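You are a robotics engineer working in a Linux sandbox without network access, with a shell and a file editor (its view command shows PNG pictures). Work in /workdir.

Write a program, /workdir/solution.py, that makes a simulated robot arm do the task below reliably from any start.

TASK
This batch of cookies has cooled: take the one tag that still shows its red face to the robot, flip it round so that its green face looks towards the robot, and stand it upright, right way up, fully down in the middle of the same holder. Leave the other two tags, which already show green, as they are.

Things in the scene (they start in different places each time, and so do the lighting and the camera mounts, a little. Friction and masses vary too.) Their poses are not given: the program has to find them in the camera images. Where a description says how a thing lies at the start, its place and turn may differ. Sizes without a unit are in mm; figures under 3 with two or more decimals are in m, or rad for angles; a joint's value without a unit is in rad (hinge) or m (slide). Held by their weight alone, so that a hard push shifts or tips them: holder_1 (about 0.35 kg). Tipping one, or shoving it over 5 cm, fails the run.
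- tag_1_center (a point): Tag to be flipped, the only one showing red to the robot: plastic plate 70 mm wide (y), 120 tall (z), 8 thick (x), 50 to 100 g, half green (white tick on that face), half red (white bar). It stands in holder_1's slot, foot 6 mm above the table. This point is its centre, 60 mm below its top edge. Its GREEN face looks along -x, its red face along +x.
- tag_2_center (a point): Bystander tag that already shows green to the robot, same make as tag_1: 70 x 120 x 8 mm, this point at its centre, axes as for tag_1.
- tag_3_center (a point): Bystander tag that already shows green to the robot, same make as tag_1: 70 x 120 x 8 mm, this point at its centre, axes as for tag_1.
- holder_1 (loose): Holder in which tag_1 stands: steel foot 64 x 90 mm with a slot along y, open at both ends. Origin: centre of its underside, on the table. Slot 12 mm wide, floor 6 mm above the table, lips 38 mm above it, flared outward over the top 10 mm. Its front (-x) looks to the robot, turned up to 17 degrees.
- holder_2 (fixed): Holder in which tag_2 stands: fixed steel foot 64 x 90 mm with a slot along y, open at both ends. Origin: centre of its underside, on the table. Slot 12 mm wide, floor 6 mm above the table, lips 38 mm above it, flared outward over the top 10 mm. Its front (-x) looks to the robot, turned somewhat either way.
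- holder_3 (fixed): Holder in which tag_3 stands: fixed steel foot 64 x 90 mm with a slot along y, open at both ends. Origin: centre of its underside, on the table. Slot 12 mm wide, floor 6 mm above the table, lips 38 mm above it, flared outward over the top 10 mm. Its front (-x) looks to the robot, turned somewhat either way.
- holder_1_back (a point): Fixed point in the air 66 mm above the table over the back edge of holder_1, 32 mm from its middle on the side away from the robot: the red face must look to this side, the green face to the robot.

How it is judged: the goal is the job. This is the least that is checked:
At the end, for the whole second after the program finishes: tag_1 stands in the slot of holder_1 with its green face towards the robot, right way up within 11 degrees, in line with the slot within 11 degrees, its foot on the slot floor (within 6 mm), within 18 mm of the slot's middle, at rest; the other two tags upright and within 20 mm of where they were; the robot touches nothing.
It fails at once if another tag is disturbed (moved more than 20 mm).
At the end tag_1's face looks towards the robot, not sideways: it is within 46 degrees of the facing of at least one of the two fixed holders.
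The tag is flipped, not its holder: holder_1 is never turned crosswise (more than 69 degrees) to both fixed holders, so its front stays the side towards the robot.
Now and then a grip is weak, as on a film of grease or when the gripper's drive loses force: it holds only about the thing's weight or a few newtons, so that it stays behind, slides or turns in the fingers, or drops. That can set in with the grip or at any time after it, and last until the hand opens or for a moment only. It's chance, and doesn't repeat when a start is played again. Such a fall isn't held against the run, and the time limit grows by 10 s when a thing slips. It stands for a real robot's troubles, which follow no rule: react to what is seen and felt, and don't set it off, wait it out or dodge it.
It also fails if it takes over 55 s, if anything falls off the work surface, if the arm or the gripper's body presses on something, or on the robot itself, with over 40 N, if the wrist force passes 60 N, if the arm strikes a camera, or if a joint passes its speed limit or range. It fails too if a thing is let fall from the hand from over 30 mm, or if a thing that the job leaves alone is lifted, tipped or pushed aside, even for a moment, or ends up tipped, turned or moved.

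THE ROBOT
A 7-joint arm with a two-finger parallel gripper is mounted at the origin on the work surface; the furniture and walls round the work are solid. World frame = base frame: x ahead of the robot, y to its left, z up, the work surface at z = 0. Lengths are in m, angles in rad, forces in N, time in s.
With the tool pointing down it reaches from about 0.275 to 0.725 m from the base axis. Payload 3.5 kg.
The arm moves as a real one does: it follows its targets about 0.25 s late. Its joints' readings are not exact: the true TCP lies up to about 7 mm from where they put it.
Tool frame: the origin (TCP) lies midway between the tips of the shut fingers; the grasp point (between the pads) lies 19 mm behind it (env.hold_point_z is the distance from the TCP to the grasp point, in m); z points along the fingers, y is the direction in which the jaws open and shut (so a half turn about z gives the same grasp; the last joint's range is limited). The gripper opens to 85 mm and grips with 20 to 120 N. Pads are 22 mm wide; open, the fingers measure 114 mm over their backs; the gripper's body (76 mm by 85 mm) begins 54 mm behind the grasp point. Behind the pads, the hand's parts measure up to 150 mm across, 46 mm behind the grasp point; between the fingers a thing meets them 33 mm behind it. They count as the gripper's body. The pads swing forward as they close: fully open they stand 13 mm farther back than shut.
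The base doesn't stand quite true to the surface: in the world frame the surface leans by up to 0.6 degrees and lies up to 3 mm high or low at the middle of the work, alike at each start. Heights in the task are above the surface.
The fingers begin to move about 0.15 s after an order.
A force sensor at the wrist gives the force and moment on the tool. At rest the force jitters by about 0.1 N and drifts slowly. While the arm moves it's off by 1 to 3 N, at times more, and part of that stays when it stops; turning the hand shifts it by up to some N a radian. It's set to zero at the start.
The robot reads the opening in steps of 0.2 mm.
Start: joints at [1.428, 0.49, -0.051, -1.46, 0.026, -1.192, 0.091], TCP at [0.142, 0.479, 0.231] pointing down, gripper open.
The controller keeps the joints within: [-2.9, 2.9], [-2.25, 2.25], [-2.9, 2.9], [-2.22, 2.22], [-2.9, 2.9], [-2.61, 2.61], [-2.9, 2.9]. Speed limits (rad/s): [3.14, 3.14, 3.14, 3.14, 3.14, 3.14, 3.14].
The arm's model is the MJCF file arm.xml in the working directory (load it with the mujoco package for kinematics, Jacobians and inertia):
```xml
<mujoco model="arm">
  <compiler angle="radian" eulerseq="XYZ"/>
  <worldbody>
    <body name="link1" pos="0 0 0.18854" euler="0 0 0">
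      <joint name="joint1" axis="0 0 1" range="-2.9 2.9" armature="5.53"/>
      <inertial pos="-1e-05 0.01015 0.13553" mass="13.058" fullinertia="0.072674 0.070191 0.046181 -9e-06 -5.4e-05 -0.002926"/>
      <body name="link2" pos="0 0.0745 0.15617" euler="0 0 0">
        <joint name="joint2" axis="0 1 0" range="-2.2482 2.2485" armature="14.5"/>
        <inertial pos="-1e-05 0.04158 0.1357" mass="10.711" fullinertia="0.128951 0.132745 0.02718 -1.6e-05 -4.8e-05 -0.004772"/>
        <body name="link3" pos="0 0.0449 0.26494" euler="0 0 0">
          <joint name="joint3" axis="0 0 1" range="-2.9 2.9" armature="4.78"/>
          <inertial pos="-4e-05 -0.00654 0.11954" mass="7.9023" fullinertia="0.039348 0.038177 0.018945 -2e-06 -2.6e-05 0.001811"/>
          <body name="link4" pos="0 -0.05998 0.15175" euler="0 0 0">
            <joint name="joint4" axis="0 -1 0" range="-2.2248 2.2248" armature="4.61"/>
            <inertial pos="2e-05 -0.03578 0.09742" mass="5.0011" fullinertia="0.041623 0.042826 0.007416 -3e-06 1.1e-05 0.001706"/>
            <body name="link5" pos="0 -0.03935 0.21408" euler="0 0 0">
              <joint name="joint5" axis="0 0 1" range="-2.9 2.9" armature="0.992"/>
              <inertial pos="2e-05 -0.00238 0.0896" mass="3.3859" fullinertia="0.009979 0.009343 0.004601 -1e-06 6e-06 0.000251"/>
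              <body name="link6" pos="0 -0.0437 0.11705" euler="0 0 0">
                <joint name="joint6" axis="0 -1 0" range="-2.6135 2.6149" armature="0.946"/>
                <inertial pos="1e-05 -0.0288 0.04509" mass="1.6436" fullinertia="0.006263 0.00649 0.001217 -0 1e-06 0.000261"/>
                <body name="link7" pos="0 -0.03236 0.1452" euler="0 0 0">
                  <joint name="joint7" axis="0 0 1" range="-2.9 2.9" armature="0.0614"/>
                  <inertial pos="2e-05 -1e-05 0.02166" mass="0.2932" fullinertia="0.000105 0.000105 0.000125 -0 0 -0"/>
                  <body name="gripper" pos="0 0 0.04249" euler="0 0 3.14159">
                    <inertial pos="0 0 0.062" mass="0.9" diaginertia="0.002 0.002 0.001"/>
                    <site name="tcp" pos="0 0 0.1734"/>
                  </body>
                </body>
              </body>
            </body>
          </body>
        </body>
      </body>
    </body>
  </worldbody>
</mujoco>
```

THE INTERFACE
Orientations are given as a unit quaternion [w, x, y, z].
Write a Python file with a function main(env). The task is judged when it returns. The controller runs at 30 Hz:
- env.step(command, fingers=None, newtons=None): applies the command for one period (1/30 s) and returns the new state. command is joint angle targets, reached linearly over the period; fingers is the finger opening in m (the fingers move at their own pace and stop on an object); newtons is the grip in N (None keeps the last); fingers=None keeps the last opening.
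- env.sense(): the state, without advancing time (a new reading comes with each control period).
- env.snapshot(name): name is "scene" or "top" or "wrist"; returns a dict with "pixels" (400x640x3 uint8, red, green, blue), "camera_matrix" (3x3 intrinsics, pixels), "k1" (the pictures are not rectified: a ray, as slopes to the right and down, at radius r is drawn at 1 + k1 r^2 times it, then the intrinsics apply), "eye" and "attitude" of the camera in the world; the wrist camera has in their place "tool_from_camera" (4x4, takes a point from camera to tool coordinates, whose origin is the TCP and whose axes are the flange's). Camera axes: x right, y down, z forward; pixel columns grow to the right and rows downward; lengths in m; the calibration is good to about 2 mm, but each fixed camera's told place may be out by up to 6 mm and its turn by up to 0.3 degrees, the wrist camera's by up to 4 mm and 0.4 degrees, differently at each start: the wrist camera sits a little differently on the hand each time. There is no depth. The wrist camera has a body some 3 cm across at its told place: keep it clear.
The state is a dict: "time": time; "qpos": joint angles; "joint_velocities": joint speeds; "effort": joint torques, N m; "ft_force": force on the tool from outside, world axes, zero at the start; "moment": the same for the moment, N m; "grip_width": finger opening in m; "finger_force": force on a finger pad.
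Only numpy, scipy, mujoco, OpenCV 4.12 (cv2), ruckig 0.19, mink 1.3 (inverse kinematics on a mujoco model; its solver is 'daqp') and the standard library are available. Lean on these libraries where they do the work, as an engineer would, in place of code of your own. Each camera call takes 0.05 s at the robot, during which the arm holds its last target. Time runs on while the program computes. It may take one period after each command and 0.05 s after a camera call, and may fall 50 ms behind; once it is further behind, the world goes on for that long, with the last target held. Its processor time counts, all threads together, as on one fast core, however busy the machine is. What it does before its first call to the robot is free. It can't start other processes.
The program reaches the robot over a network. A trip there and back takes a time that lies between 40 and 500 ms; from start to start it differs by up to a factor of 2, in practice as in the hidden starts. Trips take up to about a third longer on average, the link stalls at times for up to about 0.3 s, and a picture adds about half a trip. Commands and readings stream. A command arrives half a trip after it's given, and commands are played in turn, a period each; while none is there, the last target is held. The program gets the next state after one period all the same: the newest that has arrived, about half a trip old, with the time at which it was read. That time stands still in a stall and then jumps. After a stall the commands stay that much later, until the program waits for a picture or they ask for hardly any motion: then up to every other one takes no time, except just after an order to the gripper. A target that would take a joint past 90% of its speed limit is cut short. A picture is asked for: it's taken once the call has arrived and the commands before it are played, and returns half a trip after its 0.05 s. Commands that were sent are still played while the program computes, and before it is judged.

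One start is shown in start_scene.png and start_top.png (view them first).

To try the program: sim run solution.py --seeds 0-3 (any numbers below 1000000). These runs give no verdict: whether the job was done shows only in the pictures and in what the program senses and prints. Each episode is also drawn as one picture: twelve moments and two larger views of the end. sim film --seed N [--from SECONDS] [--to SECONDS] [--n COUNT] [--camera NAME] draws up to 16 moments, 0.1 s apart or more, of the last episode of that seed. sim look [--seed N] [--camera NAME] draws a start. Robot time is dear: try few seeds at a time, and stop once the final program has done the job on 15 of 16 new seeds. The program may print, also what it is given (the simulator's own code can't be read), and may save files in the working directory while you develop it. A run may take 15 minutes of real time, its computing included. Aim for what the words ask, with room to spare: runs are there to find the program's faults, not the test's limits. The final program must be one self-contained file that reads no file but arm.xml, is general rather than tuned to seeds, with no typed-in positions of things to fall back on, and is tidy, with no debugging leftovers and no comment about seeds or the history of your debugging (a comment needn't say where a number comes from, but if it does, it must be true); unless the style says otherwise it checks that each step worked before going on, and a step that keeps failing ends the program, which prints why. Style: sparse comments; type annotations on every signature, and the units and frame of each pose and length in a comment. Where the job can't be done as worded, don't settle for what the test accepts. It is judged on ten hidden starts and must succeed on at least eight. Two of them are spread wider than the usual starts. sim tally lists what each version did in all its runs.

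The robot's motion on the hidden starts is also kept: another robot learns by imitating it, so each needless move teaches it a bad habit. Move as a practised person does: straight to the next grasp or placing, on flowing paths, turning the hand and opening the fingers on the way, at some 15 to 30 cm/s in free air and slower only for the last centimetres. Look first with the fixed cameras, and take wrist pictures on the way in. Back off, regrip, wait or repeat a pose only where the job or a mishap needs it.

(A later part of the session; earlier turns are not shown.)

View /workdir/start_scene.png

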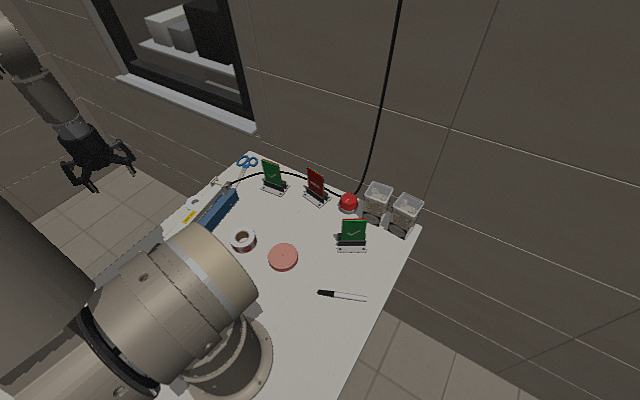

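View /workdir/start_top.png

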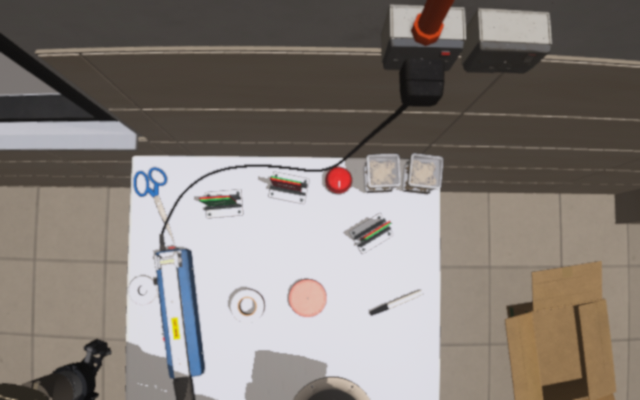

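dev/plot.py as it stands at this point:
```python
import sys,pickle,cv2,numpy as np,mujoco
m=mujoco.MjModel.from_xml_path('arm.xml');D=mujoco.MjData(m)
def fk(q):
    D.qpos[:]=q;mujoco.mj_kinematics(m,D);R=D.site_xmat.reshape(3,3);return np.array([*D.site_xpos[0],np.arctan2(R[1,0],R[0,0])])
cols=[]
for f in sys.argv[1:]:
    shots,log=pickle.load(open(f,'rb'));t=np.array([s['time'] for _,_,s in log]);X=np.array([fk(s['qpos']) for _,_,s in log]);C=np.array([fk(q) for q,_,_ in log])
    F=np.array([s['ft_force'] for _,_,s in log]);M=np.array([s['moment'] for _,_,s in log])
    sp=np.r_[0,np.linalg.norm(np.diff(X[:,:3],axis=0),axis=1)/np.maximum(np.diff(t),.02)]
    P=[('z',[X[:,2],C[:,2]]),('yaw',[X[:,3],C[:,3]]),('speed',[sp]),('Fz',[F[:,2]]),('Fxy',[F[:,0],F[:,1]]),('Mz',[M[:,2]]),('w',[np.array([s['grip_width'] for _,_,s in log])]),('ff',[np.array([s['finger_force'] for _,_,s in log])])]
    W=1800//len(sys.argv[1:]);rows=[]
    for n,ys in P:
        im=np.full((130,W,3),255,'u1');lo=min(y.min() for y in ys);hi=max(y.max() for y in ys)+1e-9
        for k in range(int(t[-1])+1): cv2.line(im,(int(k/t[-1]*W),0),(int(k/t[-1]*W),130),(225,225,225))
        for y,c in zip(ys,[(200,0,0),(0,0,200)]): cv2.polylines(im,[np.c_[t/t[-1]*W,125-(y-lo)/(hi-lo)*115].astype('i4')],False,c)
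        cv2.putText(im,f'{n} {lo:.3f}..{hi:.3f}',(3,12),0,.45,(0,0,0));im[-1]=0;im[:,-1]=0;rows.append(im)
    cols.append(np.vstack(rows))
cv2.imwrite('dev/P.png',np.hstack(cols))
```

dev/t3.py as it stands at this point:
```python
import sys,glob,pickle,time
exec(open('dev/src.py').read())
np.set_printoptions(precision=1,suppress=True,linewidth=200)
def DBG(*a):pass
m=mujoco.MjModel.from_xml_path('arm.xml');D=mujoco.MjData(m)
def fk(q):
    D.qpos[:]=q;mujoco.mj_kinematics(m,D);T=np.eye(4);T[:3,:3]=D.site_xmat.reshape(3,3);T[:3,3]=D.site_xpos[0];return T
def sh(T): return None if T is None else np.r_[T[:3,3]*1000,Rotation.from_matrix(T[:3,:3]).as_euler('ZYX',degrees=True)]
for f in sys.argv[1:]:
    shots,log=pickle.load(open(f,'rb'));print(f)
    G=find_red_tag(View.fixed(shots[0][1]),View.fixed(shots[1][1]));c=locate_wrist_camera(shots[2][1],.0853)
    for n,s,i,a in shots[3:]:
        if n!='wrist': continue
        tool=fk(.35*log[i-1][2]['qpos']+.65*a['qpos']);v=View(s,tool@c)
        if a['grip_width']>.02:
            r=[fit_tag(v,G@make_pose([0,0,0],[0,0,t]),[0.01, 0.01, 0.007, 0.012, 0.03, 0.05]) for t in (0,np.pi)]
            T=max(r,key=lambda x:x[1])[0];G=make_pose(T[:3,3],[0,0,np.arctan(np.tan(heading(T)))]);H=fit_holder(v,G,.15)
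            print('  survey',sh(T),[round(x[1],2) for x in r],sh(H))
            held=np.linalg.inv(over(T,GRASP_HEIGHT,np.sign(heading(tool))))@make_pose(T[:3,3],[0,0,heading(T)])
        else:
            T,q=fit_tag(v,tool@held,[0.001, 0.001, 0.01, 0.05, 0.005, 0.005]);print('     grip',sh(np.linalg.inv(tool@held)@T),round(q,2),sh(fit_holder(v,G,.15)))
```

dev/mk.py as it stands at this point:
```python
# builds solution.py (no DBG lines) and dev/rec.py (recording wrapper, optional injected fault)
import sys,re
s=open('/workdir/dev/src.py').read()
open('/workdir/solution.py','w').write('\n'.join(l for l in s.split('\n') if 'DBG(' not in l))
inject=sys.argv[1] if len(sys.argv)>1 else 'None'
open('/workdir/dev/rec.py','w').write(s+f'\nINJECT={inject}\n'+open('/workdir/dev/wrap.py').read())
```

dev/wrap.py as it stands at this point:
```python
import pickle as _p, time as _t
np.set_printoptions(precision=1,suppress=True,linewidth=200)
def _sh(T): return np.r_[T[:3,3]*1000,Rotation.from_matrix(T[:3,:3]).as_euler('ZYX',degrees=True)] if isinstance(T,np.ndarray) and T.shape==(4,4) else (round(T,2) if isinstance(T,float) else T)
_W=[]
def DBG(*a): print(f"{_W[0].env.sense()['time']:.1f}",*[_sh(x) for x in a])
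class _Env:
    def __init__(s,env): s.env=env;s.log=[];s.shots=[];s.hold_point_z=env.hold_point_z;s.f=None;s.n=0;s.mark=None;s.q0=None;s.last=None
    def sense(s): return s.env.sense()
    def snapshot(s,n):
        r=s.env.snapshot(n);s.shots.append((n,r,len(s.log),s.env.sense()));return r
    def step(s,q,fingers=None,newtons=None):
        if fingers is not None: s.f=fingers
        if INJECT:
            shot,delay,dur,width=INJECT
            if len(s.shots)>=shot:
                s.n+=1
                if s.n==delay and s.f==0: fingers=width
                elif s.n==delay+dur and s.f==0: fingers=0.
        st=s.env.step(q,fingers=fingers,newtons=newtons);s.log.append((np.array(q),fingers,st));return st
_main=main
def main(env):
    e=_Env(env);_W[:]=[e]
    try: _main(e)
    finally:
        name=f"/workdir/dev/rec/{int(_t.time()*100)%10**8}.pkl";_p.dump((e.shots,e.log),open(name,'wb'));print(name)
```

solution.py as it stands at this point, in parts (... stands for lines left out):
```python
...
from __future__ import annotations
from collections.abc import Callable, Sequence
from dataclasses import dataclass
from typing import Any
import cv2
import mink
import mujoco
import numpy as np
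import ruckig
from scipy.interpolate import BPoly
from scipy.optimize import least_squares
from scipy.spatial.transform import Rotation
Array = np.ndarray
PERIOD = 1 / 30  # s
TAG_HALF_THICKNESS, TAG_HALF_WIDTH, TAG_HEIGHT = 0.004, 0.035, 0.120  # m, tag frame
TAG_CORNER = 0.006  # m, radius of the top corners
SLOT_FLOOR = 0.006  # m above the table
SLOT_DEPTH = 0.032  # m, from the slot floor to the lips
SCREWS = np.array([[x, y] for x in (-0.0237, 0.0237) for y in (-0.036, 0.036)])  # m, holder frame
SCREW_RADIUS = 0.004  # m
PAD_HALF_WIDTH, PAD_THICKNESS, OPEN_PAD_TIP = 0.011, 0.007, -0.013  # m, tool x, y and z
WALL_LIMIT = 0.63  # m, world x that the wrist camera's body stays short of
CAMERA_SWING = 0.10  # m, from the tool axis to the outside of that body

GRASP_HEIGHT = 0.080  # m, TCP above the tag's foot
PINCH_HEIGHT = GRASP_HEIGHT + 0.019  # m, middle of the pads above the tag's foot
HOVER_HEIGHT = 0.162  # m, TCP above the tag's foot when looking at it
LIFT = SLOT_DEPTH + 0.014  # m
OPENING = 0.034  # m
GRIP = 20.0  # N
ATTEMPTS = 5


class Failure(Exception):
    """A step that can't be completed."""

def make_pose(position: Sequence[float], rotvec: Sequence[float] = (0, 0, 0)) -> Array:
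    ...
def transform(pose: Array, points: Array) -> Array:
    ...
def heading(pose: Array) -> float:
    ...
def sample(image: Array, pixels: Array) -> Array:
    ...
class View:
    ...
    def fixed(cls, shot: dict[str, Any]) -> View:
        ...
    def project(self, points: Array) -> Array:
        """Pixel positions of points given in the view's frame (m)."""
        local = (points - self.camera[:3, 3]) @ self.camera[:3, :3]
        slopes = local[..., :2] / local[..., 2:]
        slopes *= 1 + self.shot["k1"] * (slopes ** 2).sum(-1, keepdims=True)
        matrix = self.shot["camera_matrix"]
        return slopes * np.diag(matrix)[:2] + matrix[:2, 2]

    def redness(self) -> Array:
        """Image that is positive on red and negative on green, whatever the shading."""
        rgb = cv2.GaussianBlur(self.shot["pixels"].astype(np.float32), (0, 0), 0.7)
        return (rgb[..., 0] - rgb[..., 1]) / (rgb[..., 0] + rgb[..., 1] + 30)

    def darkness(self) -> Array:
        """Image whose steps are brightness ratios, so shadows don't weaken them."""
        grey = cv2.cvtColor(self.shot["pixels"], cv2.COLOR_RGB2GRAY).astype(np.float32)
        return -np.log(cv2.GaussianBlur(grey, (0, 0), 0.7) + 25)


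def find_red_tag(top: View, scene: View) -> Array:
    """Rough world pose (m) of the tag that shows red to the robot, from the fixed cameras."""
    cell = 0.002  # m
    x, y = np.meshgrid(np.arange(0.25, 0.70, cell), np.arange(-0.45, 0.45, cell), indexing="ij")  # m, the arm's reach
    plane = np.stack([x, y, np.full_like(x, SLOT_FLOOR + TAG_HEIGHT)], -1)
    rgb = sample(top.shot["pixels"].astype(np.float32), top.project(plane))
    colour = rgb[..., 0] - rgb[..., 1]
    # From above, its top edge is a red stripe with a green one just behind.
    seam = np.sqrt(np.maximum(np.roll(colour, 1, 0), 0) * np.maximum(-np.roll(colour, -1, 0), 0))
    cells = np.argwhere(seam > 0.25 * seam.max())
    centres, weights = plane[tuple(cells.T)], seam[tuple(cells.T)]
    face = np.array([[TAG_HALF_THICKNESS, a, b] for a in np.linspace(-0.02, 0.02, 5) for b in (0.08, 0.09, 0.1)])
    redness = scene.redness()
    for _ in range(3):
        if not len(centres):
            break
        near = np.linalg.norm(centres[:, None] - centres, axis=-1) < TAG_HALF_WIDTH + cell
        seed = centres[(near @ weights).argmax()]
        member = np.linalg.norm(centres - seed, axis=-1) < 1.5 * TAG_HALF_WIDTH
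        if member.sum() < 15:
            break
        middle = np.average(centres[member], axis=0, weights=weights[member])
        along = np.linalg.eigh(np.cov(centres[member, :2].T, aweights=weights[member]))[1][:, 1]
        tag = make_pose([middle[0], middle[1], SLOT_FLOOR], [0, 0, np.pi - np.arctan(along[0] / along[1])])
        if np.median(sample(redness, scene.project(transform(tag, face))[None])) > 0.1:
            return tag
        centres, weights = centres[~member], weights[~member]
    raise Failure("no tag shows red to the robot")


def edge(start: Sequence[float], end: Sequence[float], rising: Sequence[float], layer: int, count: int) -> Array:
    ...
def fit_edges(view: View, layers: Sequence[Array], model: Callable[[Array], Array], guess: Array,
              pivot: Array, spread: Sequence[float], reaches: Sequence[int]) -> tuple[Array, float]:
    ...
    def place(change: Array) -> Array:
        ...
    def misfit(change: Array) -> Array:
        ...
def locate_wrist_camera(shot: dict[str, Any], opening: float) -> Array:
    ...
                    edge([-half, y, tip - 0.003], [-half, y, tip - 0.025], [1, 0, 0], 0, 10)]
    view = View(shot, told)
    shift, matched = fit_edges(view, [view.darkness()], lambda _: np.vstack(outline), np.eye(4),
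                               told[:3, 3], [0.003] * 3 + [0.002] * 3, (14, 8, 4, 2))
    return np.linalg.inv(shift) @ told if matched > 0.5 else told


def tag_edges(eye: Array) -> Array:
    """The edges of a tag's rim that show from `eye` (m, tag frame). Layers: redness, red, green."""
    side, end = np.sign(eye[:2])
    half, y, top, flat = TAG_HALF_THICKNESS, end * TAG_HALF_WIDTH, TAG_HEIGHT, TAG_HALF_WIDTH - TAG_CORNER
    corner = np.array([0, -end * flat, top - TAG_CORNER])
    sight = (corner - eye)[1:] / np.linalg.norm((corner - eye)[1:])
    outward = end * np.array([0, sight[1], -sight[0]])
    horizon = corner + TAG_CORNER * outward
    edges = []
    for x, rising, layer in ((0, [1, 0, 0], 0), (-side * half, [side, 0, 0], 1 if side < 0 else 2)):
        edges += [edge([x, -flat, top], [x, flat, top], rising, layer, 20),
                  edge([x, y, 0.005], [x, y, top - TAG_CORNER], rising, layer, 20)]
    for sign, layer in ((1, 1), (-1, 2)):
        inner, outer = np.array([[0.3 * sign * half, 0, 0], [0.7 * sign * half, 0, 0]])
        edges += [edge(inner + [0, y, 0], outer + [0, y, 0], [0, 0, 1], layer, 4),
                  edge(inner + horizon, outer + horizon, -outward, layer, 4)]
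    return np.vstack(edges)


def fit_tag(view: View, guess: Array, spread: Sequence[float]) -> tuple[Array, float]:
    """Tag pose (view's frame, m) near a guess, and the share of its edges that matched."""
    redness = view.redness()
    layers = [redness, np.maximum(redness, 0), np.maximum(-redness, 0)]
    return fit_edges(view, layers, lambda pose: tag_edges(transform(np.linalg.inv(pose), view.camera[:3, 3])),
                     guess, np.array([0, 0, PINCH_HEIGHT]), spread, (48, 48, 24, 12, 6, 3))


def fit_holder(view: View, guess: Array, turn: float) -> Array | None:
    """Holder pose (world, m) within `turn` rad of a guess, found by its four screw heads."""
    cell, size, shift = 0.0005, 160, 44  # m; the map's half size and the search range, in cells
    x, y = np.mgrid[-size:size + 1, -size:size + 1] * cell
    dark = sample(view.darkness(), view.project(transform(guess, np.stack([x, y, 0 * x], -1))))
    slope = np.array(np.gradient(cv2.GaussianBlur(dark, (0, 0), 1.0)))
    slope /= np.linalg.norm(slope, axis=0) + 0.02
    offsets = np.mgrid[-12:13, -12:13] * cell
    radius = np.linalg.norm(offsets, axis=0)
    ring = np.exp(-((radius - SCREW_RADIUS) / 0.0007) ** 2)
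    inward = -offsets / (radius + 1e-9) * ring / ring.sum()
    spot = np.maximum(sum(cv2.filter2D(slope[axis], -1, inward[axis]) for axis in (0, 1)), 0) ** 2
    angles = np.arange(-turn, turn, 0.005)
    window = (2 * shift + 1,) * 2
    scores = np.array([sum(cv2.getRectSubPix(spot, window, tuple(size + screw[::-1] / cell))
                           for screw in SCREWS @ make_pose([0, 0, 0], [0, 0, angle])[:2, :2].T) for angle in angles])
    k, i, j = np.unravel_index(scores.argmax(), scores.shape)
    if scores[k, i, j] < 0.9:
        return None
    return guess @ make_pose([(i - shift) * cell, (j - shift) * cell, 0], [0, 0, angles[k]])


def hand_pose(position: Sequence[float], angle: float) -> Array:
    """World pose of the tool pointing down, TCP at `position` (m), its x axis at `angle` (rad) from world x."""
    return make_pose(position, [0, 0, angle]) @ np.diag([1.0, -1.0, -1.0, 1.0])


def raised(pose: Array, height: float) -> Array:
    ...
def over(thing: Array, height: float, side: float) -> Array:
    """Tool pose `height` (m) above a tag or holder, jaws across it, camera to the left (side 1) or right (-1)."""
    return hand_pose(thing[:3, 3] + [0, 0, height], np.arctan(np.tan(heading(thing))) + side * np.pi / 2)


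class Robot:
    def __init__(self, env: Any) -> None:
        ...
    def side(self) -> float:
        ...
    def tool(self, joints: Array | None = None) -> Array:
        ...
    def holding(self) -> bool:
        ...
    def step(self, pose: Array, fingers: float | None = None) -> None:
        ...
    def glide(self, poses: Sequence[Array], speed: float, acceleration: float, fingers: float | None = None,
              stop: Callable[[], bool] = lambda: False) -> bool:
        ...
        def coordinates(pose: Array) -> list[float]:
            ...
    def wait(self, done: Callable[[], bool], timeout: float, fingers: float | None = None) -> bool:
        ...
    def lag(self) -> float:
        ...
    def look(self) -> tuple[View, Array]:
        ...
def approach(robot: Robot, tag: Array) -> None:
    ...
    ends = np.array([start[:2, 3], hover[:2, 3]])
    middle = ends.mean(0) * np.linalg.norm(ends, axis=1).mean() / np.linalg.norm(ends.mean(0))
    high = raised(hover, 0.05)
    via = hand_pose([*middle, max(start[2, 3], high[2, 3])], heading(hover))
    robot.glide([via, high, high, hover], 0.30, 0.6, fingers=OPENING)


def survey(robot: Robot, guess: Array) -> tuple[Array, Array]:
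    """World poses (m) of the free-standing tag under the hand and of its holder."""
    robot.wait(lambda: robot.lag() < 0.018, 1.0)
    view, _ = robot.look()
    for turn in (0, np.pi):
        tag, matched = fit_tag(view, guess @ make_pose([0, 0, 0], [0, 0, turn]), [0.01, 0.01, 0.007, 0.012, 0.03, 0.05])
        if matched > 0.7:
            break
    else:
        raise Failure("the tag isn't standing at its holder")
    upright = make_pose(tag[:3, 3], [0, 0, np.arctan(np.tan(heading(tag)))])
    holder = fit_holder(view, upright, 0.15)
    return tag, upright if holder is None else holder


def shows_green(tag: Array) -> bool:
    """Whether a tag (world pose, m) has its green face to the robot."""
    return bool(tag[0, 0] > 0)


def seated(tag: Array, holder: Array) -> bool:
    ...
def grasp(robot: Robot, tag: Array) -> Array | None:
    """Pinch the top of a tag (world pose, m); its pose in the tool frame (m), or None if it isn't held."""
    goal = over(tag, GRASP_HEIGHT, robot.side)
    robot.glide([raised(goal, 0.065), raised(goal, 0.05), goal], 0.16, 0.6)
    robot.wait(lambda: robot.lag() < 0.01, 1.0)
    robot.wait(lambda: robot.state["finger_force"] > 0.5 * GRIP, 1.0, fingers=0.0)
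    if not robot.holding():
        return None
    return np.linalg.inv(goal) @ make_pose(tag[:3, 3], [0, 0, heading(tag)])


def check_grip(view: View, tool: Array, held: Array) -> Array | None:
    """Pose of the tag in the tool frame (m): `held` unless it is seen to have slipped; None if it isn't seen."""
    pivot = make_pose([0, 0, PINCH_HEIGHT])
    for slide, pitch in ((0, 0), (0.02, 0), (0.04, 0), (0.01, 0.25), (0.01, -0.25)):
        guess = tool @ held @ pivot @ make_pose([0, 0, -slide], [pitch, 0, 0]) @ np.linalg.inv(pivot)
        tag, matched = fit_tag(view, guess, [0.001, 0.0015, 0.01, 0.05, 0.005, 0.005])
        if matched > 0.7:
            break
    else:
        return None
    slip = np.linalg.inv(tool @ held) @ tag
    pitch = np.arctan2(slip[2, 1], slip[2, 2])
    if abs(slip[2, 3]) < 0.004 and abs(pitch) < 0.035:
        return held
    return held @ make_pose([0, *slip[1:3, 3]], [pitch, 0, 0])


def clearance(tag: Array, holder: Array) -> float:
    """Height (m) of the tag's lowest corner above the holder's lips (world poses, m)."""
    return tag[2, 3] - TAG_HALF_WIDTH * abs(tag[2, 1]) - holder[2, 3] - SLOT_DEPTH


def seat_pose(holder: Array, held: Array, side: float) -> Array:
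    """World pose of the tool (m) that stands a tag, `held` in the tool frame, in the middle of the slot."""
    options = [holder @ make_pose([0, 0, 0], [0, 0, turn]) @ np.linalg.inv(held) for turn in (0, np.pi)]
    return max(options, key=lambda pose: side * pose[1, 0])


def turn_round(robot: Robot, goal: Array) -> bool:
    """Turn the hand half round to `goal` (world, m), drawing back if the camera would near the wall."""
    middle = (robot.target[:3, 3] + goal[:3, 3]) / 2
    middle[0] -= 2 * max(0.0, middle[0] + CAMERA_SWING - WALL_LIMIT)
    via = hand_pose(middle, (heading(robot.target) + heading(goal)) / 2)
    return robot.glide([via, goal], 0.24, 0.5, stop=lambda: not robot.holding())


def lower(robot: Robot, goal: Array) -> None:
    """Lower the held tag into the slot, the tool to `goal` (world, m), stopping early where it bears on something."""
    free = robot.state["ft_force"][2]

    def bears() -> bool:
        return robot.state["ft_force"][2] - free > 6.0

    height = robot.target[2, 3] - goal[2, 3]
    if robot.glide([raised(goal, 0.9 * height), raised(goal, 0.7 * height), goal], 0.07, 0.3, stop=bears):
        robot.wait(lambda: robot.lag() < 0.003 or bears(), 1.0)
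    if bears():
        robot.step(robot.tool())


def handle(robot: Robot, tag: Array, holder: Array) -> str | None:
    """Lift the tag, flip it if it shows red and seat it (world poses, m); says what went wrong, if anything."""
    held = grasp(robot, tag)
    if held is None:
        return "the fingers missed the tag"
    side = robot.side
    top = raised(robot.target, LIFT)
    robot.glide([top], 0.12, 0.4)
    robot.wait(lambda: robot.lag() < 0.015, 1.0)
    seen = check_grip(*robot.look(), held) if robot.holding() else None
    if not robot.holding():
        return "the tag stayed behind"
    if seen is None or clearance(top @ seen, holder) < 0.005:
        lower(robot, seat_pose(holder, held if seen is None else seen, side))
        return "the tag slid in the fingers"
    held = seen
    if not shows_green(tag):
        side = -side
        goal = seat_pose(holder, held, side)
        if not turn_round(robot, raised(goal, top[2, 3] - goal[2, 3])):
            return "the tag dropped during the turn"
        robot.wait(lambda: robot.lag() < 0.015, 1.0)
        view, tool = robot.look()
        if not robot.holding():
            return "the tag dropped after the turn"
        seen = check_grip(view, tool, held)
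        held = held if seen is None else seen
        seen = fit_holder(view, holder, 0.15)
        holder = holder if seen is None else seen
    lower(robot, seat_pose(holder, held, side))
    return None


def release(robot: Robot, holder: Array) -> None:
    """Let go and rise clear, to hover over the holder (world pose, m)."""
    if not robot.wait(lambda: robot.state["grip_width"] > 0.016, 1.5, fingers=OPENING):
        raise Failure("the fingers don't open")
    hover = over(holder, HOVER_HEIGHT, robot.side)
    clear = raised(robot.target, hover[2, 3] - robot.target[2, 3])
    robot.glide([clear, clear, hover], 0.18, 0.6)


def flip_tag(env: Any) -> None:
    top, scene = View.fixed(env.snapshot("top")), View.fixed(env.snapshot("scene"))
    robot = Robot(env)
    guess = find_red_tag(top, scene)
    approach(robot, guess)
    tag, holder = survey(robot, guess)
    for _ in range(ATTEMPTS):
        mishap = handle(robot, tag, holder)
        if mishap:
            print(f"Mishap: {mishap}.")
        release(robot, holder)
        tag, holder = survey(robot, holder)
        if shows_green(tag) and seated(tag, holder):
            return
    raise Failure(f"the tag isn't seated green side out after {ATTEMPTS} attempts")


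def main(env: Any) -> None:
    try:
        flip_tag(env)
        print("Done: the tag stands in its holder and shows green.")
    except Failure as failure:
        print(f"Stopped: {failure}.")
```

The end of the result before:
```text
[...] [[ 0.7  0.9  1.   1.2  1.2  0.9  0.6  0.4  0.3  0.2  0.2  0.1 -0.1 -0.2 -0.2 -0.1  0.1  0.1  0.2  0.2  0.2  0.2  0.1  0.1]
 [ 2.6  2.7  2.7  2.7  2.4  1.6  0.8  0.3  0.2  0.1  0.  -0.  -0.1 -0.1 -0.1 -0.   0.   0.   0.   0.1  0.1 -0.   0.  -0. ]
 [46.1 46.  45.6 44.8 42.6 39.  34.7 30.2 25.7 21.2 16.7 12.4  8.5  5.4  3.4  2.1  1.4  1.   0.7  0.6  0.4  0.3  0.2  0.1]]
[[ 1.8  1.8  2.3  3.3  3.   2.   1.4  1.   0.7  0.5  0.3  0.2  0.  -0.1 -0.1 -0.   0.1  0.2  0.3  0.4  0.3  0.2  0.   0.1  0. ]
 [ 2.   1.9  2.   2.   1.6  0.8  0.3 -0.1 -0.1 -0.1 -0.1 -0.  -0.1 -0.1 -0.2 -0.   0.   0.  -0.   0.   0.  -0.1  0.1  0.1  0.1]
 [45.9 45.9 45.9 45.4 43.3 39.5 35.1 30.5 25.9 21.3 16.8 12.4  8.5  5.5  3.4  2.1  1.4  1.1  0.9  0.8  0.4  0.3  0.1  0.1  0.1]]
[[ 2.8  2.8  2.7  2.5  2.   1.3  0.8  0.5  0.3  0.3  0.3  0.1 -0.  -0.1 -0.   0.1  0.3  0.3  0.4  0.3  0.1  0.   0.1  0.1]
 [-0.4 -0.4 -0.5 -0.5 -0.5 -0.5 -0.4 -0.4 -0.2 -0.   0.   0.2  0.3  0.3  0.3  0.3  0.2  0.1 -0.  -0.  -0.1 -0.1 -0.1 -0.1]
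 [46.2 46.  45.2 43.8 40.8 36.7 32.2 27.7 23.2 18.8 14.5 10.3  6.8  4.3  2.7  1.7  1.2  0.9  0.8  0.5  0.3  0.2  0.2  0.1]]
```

```bash
cd /workdir; python - <<'E'
s=open('dev/src.py').read()
def rep(a,b,new):
    global s
    i=s.index(a);j=s.index(b) if b else len(s);s=s[:i]+new+s[j:]
rep("def find_red_tag","def edge(",'''def find_red_tag(top: View) -> Array:
    """Rough world pose (m) of the tag whose top edge is red in front and green behind, seen from above."""
    cell = 0.002  # m
    x, y = np.meshgrid(np.arange(0.25, 0.73, cell), np.arange(-0.5, 0.5, cell), indexing="ij")  # m, world
    plane = np.stack([x, y, np.full_like(x, SLOT_FLOOR + TAG_HEIGHT)], -1)
    colour = sample(top.redness(0.3), top.project(plane))
    seam = np.sqrt(np.maximum(np.roll(colour, 1, 0), 0) * np.maximum(-np.roll(colour, -1, 0), 0))
    span = 2 * round(TAG_HALF_WIDTH / cell) + 1
    peak = plane.reshape(-1, 3)[cv2.blur(seam, (span, span // 3)).argmax()]
    seam *= np.linalg.norm(plane - peak, axis=-1) < 1.5 * TAG_HALF_WIDTH
    stripe = seam > max(0.3 * seam.max(), 0.04)
    if stripe.sum() < 20:
        raise Failure("no tag shows red to the robot")
    points = plane[stripe][:, :2]
    along = np.linalg.eigh(np.cov(points.T, aweights=seam[stripe]))[1][:, 1]
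    middle = np.average(points, axis=0, weights=seam[stripe])
    return make_pose([*middle, SLOT_FLOOR], [0, 0, np.pi - np.arctan(along[0] / along[1])])


''')
s=s.replace("def redness(self) ->","def redness(self, blur: float = 0.7) ->").replace("astype(np.float32), (0, 0), 0.7)\n        return (rgb","astype(np.float32), (0, 0), blur)\n        return (rgb")
s=s.replace("def tag_edges(eye: Array)","def tag_edges(eye: Array, far_end: bool)")
s=s.replace('''        edges += [edge(inner + [0, y, 0], outer + [0, y, 0], [0, 0, 1], layer, 4),
                  edge(inner + horizon, outer + horizon, -outward, layer, 4)]
''','''        edges.append(edge(inner + [0, y, 0], outer + [0, y, 0], [0, 0, 1], layer, 4))
        if far_end:
            edges.append(edge(inner + horizon, outer + horizon, -outward, layer, 4))
''')
rep("def fit_tag","def fit_holder",'''def fit_tag(view: View, guess: Array, in_hand: bool) -> tuple[Array, float]:
    """Tag pose (view's frame, m) near a guess, and the share of its edges that matched."""
    def model(pose: Array) -> Array:
        # The palm hides the far end of a held tag.
        return tag_edges(transform(np.linalg.inv(pose), view.camera[:3, 3]), far_end=not in_hand)

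    redness = view.redness()
    spread = [0.001, 0.001, 0.01, 0.05, 0.005, 0.005] if in_hand else [0.01, 0.01, 0.007, 0.012, 0.03, 0.05]
    return fit_edges(view, [np.maximum(redness, 0), np.maximum(-redness, 0)], model, guess,
                     np.array([0, 0, PINCH_HEIGHT]), spread, (48, 48, 24, 12, 6, 3))


''')
rep("def fit_holder","    cell, size, shift",'''def fit_holder(view: View, guess: Array) -> Array | None:
    """Holder pose (world, m) near a guess, found by its four screw heads."""
''')
rep("    angles = np.arange(-turn","def hand_pose",'''    window = (2 * shift + 1,) * 2
    for turn in (0.15, 0.6):
        angles = np.arange(-turn, turn, 0.005)
        scores = np.array([sum(cv2.getRectSubPix(spot, window, tuple(size + screw[::-1] / cell))
                               for screw in SCREWS @ make_pose([0, 0, 0], [0, 0, angle])[:2, :2].T)
                           for angle in angles])
        k, i, j = np.unravel_index(scores.argmax(), scores.shape)
        DBG('   screws', float(scores[k, i, j]))
        if scores[k, i, j] > 0.9:
            return guess @ make_pose([(i - shift) * cell, (j - shift) * cell, 0], [0, 0, angles[k]])
    return None


''')
rep("def survey","def shows_green",'''def survey(robot: Robot, guess: Array) -> tuple[Array, Array | None]:
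    """World poses (m) of the tag standing under the hand, whichever way it faces, and of its holder."""
    robot.wait(lambda: robot.lag() < 0.018, 1.0)
    view, _ = robot.look()
    for turn in (0, np.pi):
        tag, matched = fit_tag(view, guess @ make_pose([0, 0, 0], [0, 0, turn]), in_hand=False)
        if matched > 0.8:
            break
    else:
        raise Failure("the tag isn't standing at its holder")
    floor = tag[2, 3] if abs(tag[2, 3] - guess[2, 3]) < 0.015 else guess[2, 3]
    holder = fit_holder(view, make_pose([*tag[:2, 3], floor], [0, 0, slot_angle(tag)]))
    DBG('survey', tag, holder, matched)
    return tag, holder


''')
s=s.replace("def over(",'''def slot_angle(thing: Array) -> float:
    """Turn (rad) of a tag or holder from square to the world's axes, whichever way round it faces."""
    return float(np.arctan(np.tan(heading(thing))))


def over(''').replace("np.arctan(np.tan(heading(thing))) + side","slot_angle(thing) + side")
s=s.replace('''robot.wait(lambda: robot.state["finger_force"] > 0.5 * GRIP, 1.0, fingers=0.0)
    if not robot.holding():
''','''if not robot.wait(lambda: robot.holding() and robot.state["finger_force"] > 0.3, 1.2, fingers=0.0):
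''').replace("    if not robot.wait(lambda: robot.holding() and","    if not robot.wait(lambda: robot.holding() and")
s=s.replace("fit_tag(view, guess, [0.001, 0.0015, 0.01, 0.05, 0.005, 0.005])","fit_tag(view, guess, in_hand=True)")
s=s.replace("if abs(slip[2, 3]) < 0.004 and","if slip[2, 3] > -0.005 and")
rep("def lower","def release",'''def lower(robot: Robot, goal: Array) -> None:
    """Lower the held tag into the slot, the tool to `goal` (world, m), stopping early if it bears on something."""
    free = robot.state["ft_force"][2]

    def bears() -> bool:
        return robot.state["ft_force"][2] - free > 5.0

    height = robot.target[2, 3] - goal[2, 3]
    path = [raised(goal, 0.9 * height), raised(goal, 0.7 * height), goal]
    if robot.glide(path, 0.06, 0.3, fingers=LIGHT_PINCH, stop=bears):
        robot.wait(lambda: robot.lag() < 0.004 or bears(), 1.0)
    else:
        robot.step(robot.tool())


def track_holder(view: View, holder: Array, opposite: bool) -> Array:
    """Updated holder pose (world, m). Looks from `opposite` sides are averaged, which cancels the camera's error."""
    seen = fit_holder(view, holder)
    DBG('holder', seen)
    if seen is None:
        return holder
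    change = np.linalg.inv(holder) @ seen
    if opposite and (np.abs(change[:2, 3]) < [0.003, 0.006]).all() and abs(heading(change)) < 0.04:
        return holder @ make_pose(change[:3, 3] / 2, [0, 0, heading(change) / 2])
    return seen


def handle(robot: Robot, tag: Array, holder: Array) -> str | None:
    """Lift the tag, flip it if it shows red and seat it (world poses, m); says what went wrong, if anything."""
    held = grasp(robot, tag)
    if held is None:
        return "the fingers missed the tag"
    top = raised(robot.target, LIFT)
    robot.glide([top], 0.12, 0.4)
    robot.wait(lambda: robot.lag() < 0.012, 1.0)
    view, tool = robot.look()
    if not robot.holding():
        return "the tag stayed behind"
    holder = track_holder(view, holder, opposite=False)
    seen = check_grip(view, tool, held)
    if seen is not held:
        lower(robot, seat_pose(holder, held if seen is None else seen, robot.side))
        return "the tag slid in the fingers"
    if not shows_green(tag):
        if not turn_round(robot, raised(seat_pose(holder, held, -robot.side), LIFT)):
            return "the tag dropped during the turn"
        robot.wait(lambda: robot.lag() < 0.01, 1.0)
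        view, tool = robot.look()
        if not robot.holding():
            return "the tag dropped after the turn"
        holder = track_holder(view, holder, opposite=True)
        seen = check_grip(view, tool, held)
    lower(robot, seat_pose(holder, held if seen is None else seen, robot.side))
    return None


''')
rep("def clearance","def seat_pose","")
rep("def flip_tag","def main",'''def flip_tag(env: Any) -> None:
    top = View.fixed(env.snapshot("top"))
    robot = Robot(env)
    guess = find_red_tag(top)
    approach(robot, guess)
    tag, holder = survey(robot, guess)
    if holder is None:
        holder = make_pose(tag[:3, 3], [0, 0, slot_angle(tag)])
    for _ in range(ATTEMPTS):
        mishap = handle(robot, tag, holder)
        if mishap:
            print(f"Mishap: {mishap}.")
        release(robot, holder)
        tag, seen = survey(robot, holder)
        holder = holder if seen is None else seen
        if shows_green(tag) and seated(tag, holder):
            return
    raise Failure(f"the tag isn't seated green side out after {ATTEMPTS} attempts")


''')
s=s.replace("GRIP = 20.0  # N","LIGHT_PINCH = 2 * TAG_HALF_THICKNESS - 0.00012  # m, an opening at which the tag slides rather than jams\nGRIP = 20.0  # N")
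open('dev/src.py','w').write(s)
s=open('dev/t3.py').read()
s=s.replace(",View.fixed(shots[1][1]));c=locate_wrist_camera(shots[2][1],.0853)",");print(sh(G));k=1+(shots[1][0]=='scene');c=locate_wrist_camera(shots[k][1],.0853)").replace("shots[3:]","shots[k+1:]").replace(",[0.01, 0.01, 0.007, 0.012, 0.03, 0.05]",",False").replace(",[0.001, 0.001, 0.01, 0.05, 0.005, 0.005]",",True").replace("G,.15)","G)")
open('dev/t3.py','w').write(s)
s=open('dev/wrap.py').read()
s=s.replace("s.n==delay and s.f==0","s.n==delay and s.f<.008").replace("elif s.n==delay+dur and s.f==0: fingers=0.","elif delay<s.n<delay+dur and s.f<.008: fingers=width\n                elif s.n==delay+dur and s.f<.008: fingers=s.f\n                if s.f>.02 and s.n>delay: s.n=10**6")
open('dev/wrap.py','w').write(s)
E
OMP_NUM_THREADS=1 python dev/t3.py dev/old/*.pkl dev/rec/*.pkl | cut -c1-75
```

```text
dev/old/21440569.pkl
[492.5 242.7   6.  163.6   0.    0. ]
  survey [490.7 251.4   8.8 164.6   0.4  -0.7] [1.0, 0.53] [491.1 249.3   8
     grip [ 0.1  0.8  3.4 -0.1 -0.1 -0.3] 0.9 [489.4 248.7   8.8 -15.4   0.
     grip [-0.1  0.8  3.2 -0.1  0.  -0.2] 0.9 [488.8 246.8   8.8 -15.1   0.
  survey [490.4 249.    4.9 -14.3  -1.1   0.7] [1.0, 0.43] [489.  247.8   4
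dev/old/21440632.pkl
[ 465.2  110.8    6.  -165.5    0.     0. ]
  survey [ 472.5  110.3    6.8 -165.     1.1   -0.3] [1.0, 0.47] [471.7 113
     grip [ 0.   1.2  1.  -0.  -0.1  0.2] 0.93 [470.9 112.5   6.8  15.3   0
     grip [-0.3  1.   1.6 -0.   0.   0.2] 0.93 [470.4 110.3   6.8  16.1   0
  survey [470.  112.8   4.5  15.9  -0.4   0.4] [1.0, 0.43] [470.5 110.8   4
dev/old/21440663.pkl
[ 468.2  108.1    6.  -177.4    0.     0. ]
  survey [ 471.6  119.1    7.6 -177.4    0.9   -0.5] [1.0, 0.45] [472.2 117
     grip [ 0.2  1.4  2.  -0.1 -0.1  0.1] 0.91 [470.7 116.6   7.6   2.6   0
     grip [ 0.   1.4  2.6 -0.1  0.   0.1] 0.89 [470.3 114.1   7.6   3.8   0
  survey [470.5 117.2   5.    3.6  -1.5   0.8] [1.0, 0.4] [470.2 115.1   5.
dev/old/21440777.pkl
[ 477.2 -188.5    6.   167.9    0.     0. ]
  survey [ 478.6 -189.5    4.4  167.3    1.2   -0.4] [1.0, 0.49] [ 479.  -1
     grip [-0.3  0.4  1.4 -0.2  0.1 -0.3] 0.92 [ 478.4 -188.4    4.4  -13. 
     grip [-0.7  0.8  1.4 -0.1  0.2 -0.1] 0.92 [ 476.2 -188.9    4.4  -12.7
  survey [ 476.2 -187.9    5.1  -13.6   -0.4    0.4] [1.0, 0.42] [ 476.4 -1
dev/rec/21447185.pkl
[412.1 -48.3   6.  166.4   0.    0. ]
  survey [423.5 -47.4   4.7 167.1   1.   -0.3] [1.0, 0.42] [422.4 -52.3   4
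     grip [ 0.3  0.8  2.9 -0.1 -0.  -0.1] 0.89 [421.2 -53.1   4.7 -12.9   0
  survey [419.9 -59.7   5.4 165.4   1.7  -0.2] [0.64, 1.0] [420.7 -52.7   5
dev/rec/21449125.pkl
[428.9 139.3   6.  172.    0.    0. ]
  survey [433.6 147.1   7.3 172.5   0.9  -0.8] [1.0, 0.44] [433.1 143.2   7
     grip [ 0.   1.5  2.3 -0.2  0.1 -0.1] 0.89 [432.1 142.8   7.3  -7.2   0
     grip [ -0.3   1.1 -17.6  -0.2   0.2  -0.2] 0.95 [434.  150.1   7.3   3
  survey [430.1 131.2   5.   -7.6  -0.8   0.6] [0.99, 0.4] [434.1 149.8   5
     grip [-0.9  0.1 -2.7 -0.1 -0.1  0.5] 0.96 [430.5 149.3   5.   -7.3   0
dev/rec/21450436.pkl
[444.9 185.7   6.  175.4   0.    0. ]
  survey [448.2 194.8   5.5 175.4   0.7  -0.7] [1.0, 0.44] [447.9 191.8   5
     grip [ 0.   0.9  3.4 -0.1 -0.  -0.1] 0.9 [447.3 190.9   5.5  -4.    0.
     grip [-0.   0.5  3.8 -0.1 -0.  -0.2] 0.88 [446.3 190.5   5.5  -4.3   0
dev/rec/21451907.pkl
[496.8 181.6   6.  171.5   0.    0. ]
  survey [499.6 187.    7.  172.3   1.   -0.5] [1.0, 0.48] [499.8 188.    7
     grip [-0.6 -0.1 -0.9 -0.   0.3 -0.6] 0.93 [498.6 187.1   7.   -7.7   0
  survey [502.4 178.4   7.4 171.4   1.2  -0.2] [0.52, 1.0] [503.4 188.3   7
     grip [-0.6  0.9 -1.8  0.   0.3  0. ] 0.93 [499.9 188.4   7.4  -7.4   0
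```

```bash
cd /workdir; sed -i 's/slip\[2, 3\] > -0.005/slip[2, 3] > -0.006/' dev/src.py; mv dev/rec/*.pkl dev/old
i=10; for inj in "(3,46,22,0.0085)" "(4,22,40,0.0085)" "(5,2,2,0.009)" "(3,62,2,0.009)"; do echo $inj; python dev/mk.py "$inj"; sim run dev/rec.py --seeds $i; i=$((i+1)); done; python dev/plot.py dev/rec/*.pkl
```

View /workdir/dev/P.png

```text
(3,46,22,0.0085)
seed 10: ran (16.98 s, 0.28 s of it while the program computed)
  peaks (forces smoothed over 0.04 s; joint_speed as a share of its limit): {'wrist_N': 11.07, 'joint_speed': 0.75}
  printed:
    2.7    screws 1.94
    2.7 survey [409.3 251.3   7.9 167.6   0.5  -0.6] [408.7 248.4   7.9 -11.8   0.    0. ] 1.0
    5.4    screws 1.84
    5.4 holder [408.6 247.9   7.9 -11.5   0.    0. ]
    5.4 grip [  1.7   1.  -32.    0.1  -0.5   0.2] 0.89
    Mishap: the tag slid in the fingers.
    7.6    screws 2.06
    7.6 survey [407.  247.3   6.3 168.2   1.7  -0.3] [408.  247.6   6.3 -11.5   0.    0. ] 1.0
    10.3    screws 1.77
    10.3 holder [406.5 247.4   6.3 -11.5   0.    0. ]
    10.4 grip [-0.   0.3  1.6 -0.1 -0.  -0.4] 0.93
    12.7    screws 1.47
    12.7 holder [406.1 245.5   6.3 -10.9   0.    0. ]
    12.7 grip [-0.3  0.4  1.1 -0.1  0.1 -0.4] 0.92
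    15.6    screws 1.81
    15.6 survey [407.  248.5   3.2 -11.2  -0.9   0.7] [406.  246.1   3.2 -11.4   0.    0. ] 1.0
    Done: the tag stands in its holder and shows green.
    /workdir/dev/rec/21477447.pkl
seed 10 drawn, picture: /workdir/pics/film_22_10.png
1 run
(4,22,40,0.0085)
seed 11: stopped at 9.17 s: the force at the wrist passed 60 N (9.17 s, 0.1 s of it while the program computed)
  peaks (forces smoothed over 0.04 s; joint_speed as a share of its limit): {'wrist_N': 63.15, 'joint_speed': 0.76}
  printed:
    3.4    screws 2.19
    3.4 survey [429.7 -64.3   4.3 164.7   1.5  -0.4] [431.  -59.5   4.3 -15.6   0.    0. ] 1.0
    6.2    screws 1.87
    6.2 holder [430.3 -60.3   4.3 -15.3   0.    0. ]
    6.2 grip [-0.1  1.5  1.4 -0.2  0.2 -0.1] 0.93
    8.5    screws 1.72
    8.5 holder [427.7 -60.1   4.3 -15.    0.    0. ]
    8.5 grip [ -1.6   0.9 -21.6   0.1   0.7   0.4] 0.98
    /workdir/dev/rec/21478718.pkl
seed 11 drawn, picture: /workdir/pics/film_23_11.png
1 run
(5,2,2,0.009)
seed 12: ran (15.87 s, 0.3 s of it while the program computed)
  peaks (forces smoothed over 0.04 s; joint_speed as a share of its limit): {'wrist_N': 59.63, 'joint_speed': 0.76}
  printed:
    2.9    screws 2.05
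    2.9 survey [523.8 161.8   6.7 169.2   0.7  -0.7] [524.7 163.7   6.7 -10.8   0.    0. ] 1.0
    5.4    screws 1.86
    5.4 holder [523.1 163.    6.7 -11.1   0.    0. ]
    5.4 grip [-0.   0.7  2.2 -0.2  0.  -0.3] 0.91
    7.7    screws 1.66
    7.7 holder [522.8 161.5   6.7 -10.8   0.    0. ]
    7.7 grip [-0.1  0.7  2.5 -0.2  0.1 -0.3] 0.91
    9.4    screws 1.53
    9.4 survey [518.2 168.4   4.8 -11.6  -5.    2.9] [523.1 162.3   4.8 -10.5   0.    0. ] 0.99
    11.9    screws 1.55
    11.9 holder [515.6 163.1   4.8 -11.    0.    0. ]
    12.0 grip [-1.1 -4.  -6.8 -0.1 -0.5 -0.3] 0.91
    Mishap: the tag slid in the fingers.
    14.5    screws 1.81
    14.5 survey [516.4 167.    6.3 -10.8  -0.6   0.7] [516.1 162.5   6.3 -11.4   0.    0. ] 1.0
    Done: the tag stands in its holder and shows green.
    /workdir/dev/rec/21480212.pkl
seed 12 drawn, picture: /workdir/pics/film_24_12.png
1 run
(3,62,2,0.009)
seed 13: ran (16.61 s, 0.34 s of it while the program computed)
  peaks (forces smoothed over 0.04 s; joint_speed as a share of its limit): {'wrist_N': 10.28, 'joint_speed': 0.76}
  printed:
    2.7    screws 1.59
    2.7 survey [550.9 285.8   8.7 172.2   0.9  -1. ] [551.  282.8   8.7  -8.1   0.    0. ] 1.0
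    5.2    screws 1.38
    5.2 holder [550.3 281.4   8.7  -7.8   0.    0. ]
    5.2 grip [-0.5  1.4 -9.3 -0.2  0.4 -0.1] 0.95
    Mishap: the tag slid in the fingers.
    7.8    screws 1.65
    7.8 survey [552.3 281.4   9.2 172.2   0.5  -0.6] [551.  282.6   9.2  -7.8   0.    0. ] 1.0
    10.3    screws 1.35
    10.3 holder [551.9 281.9   9.2  -7.8   0.    0. ]
    10.3 grip [-0.2  0.6  0.5 -0.1  0.2 -0.4] 0.92
    12.5    screws 0.96
    12.5 holder [549.4 278.7   9.2  -7.6   0.    0. ]
    12.5 grip [-0.4  0.4  0.8 -0.   0.3 -0.4] 0.91
    15.2    screws 1.3
    15.2 survey [550.5 282.2   8.3  -7.8  -0.3   0.6] [549.5 278.8   8.3  -8.1   0.    0. ] 1.0
    Done: the tag stands in its holder and shows green.
    /workdir/dev/rec/21481691.pkl
seed 13 drawn, picture: /workdir/pics/film_25_13.png
1 run
```

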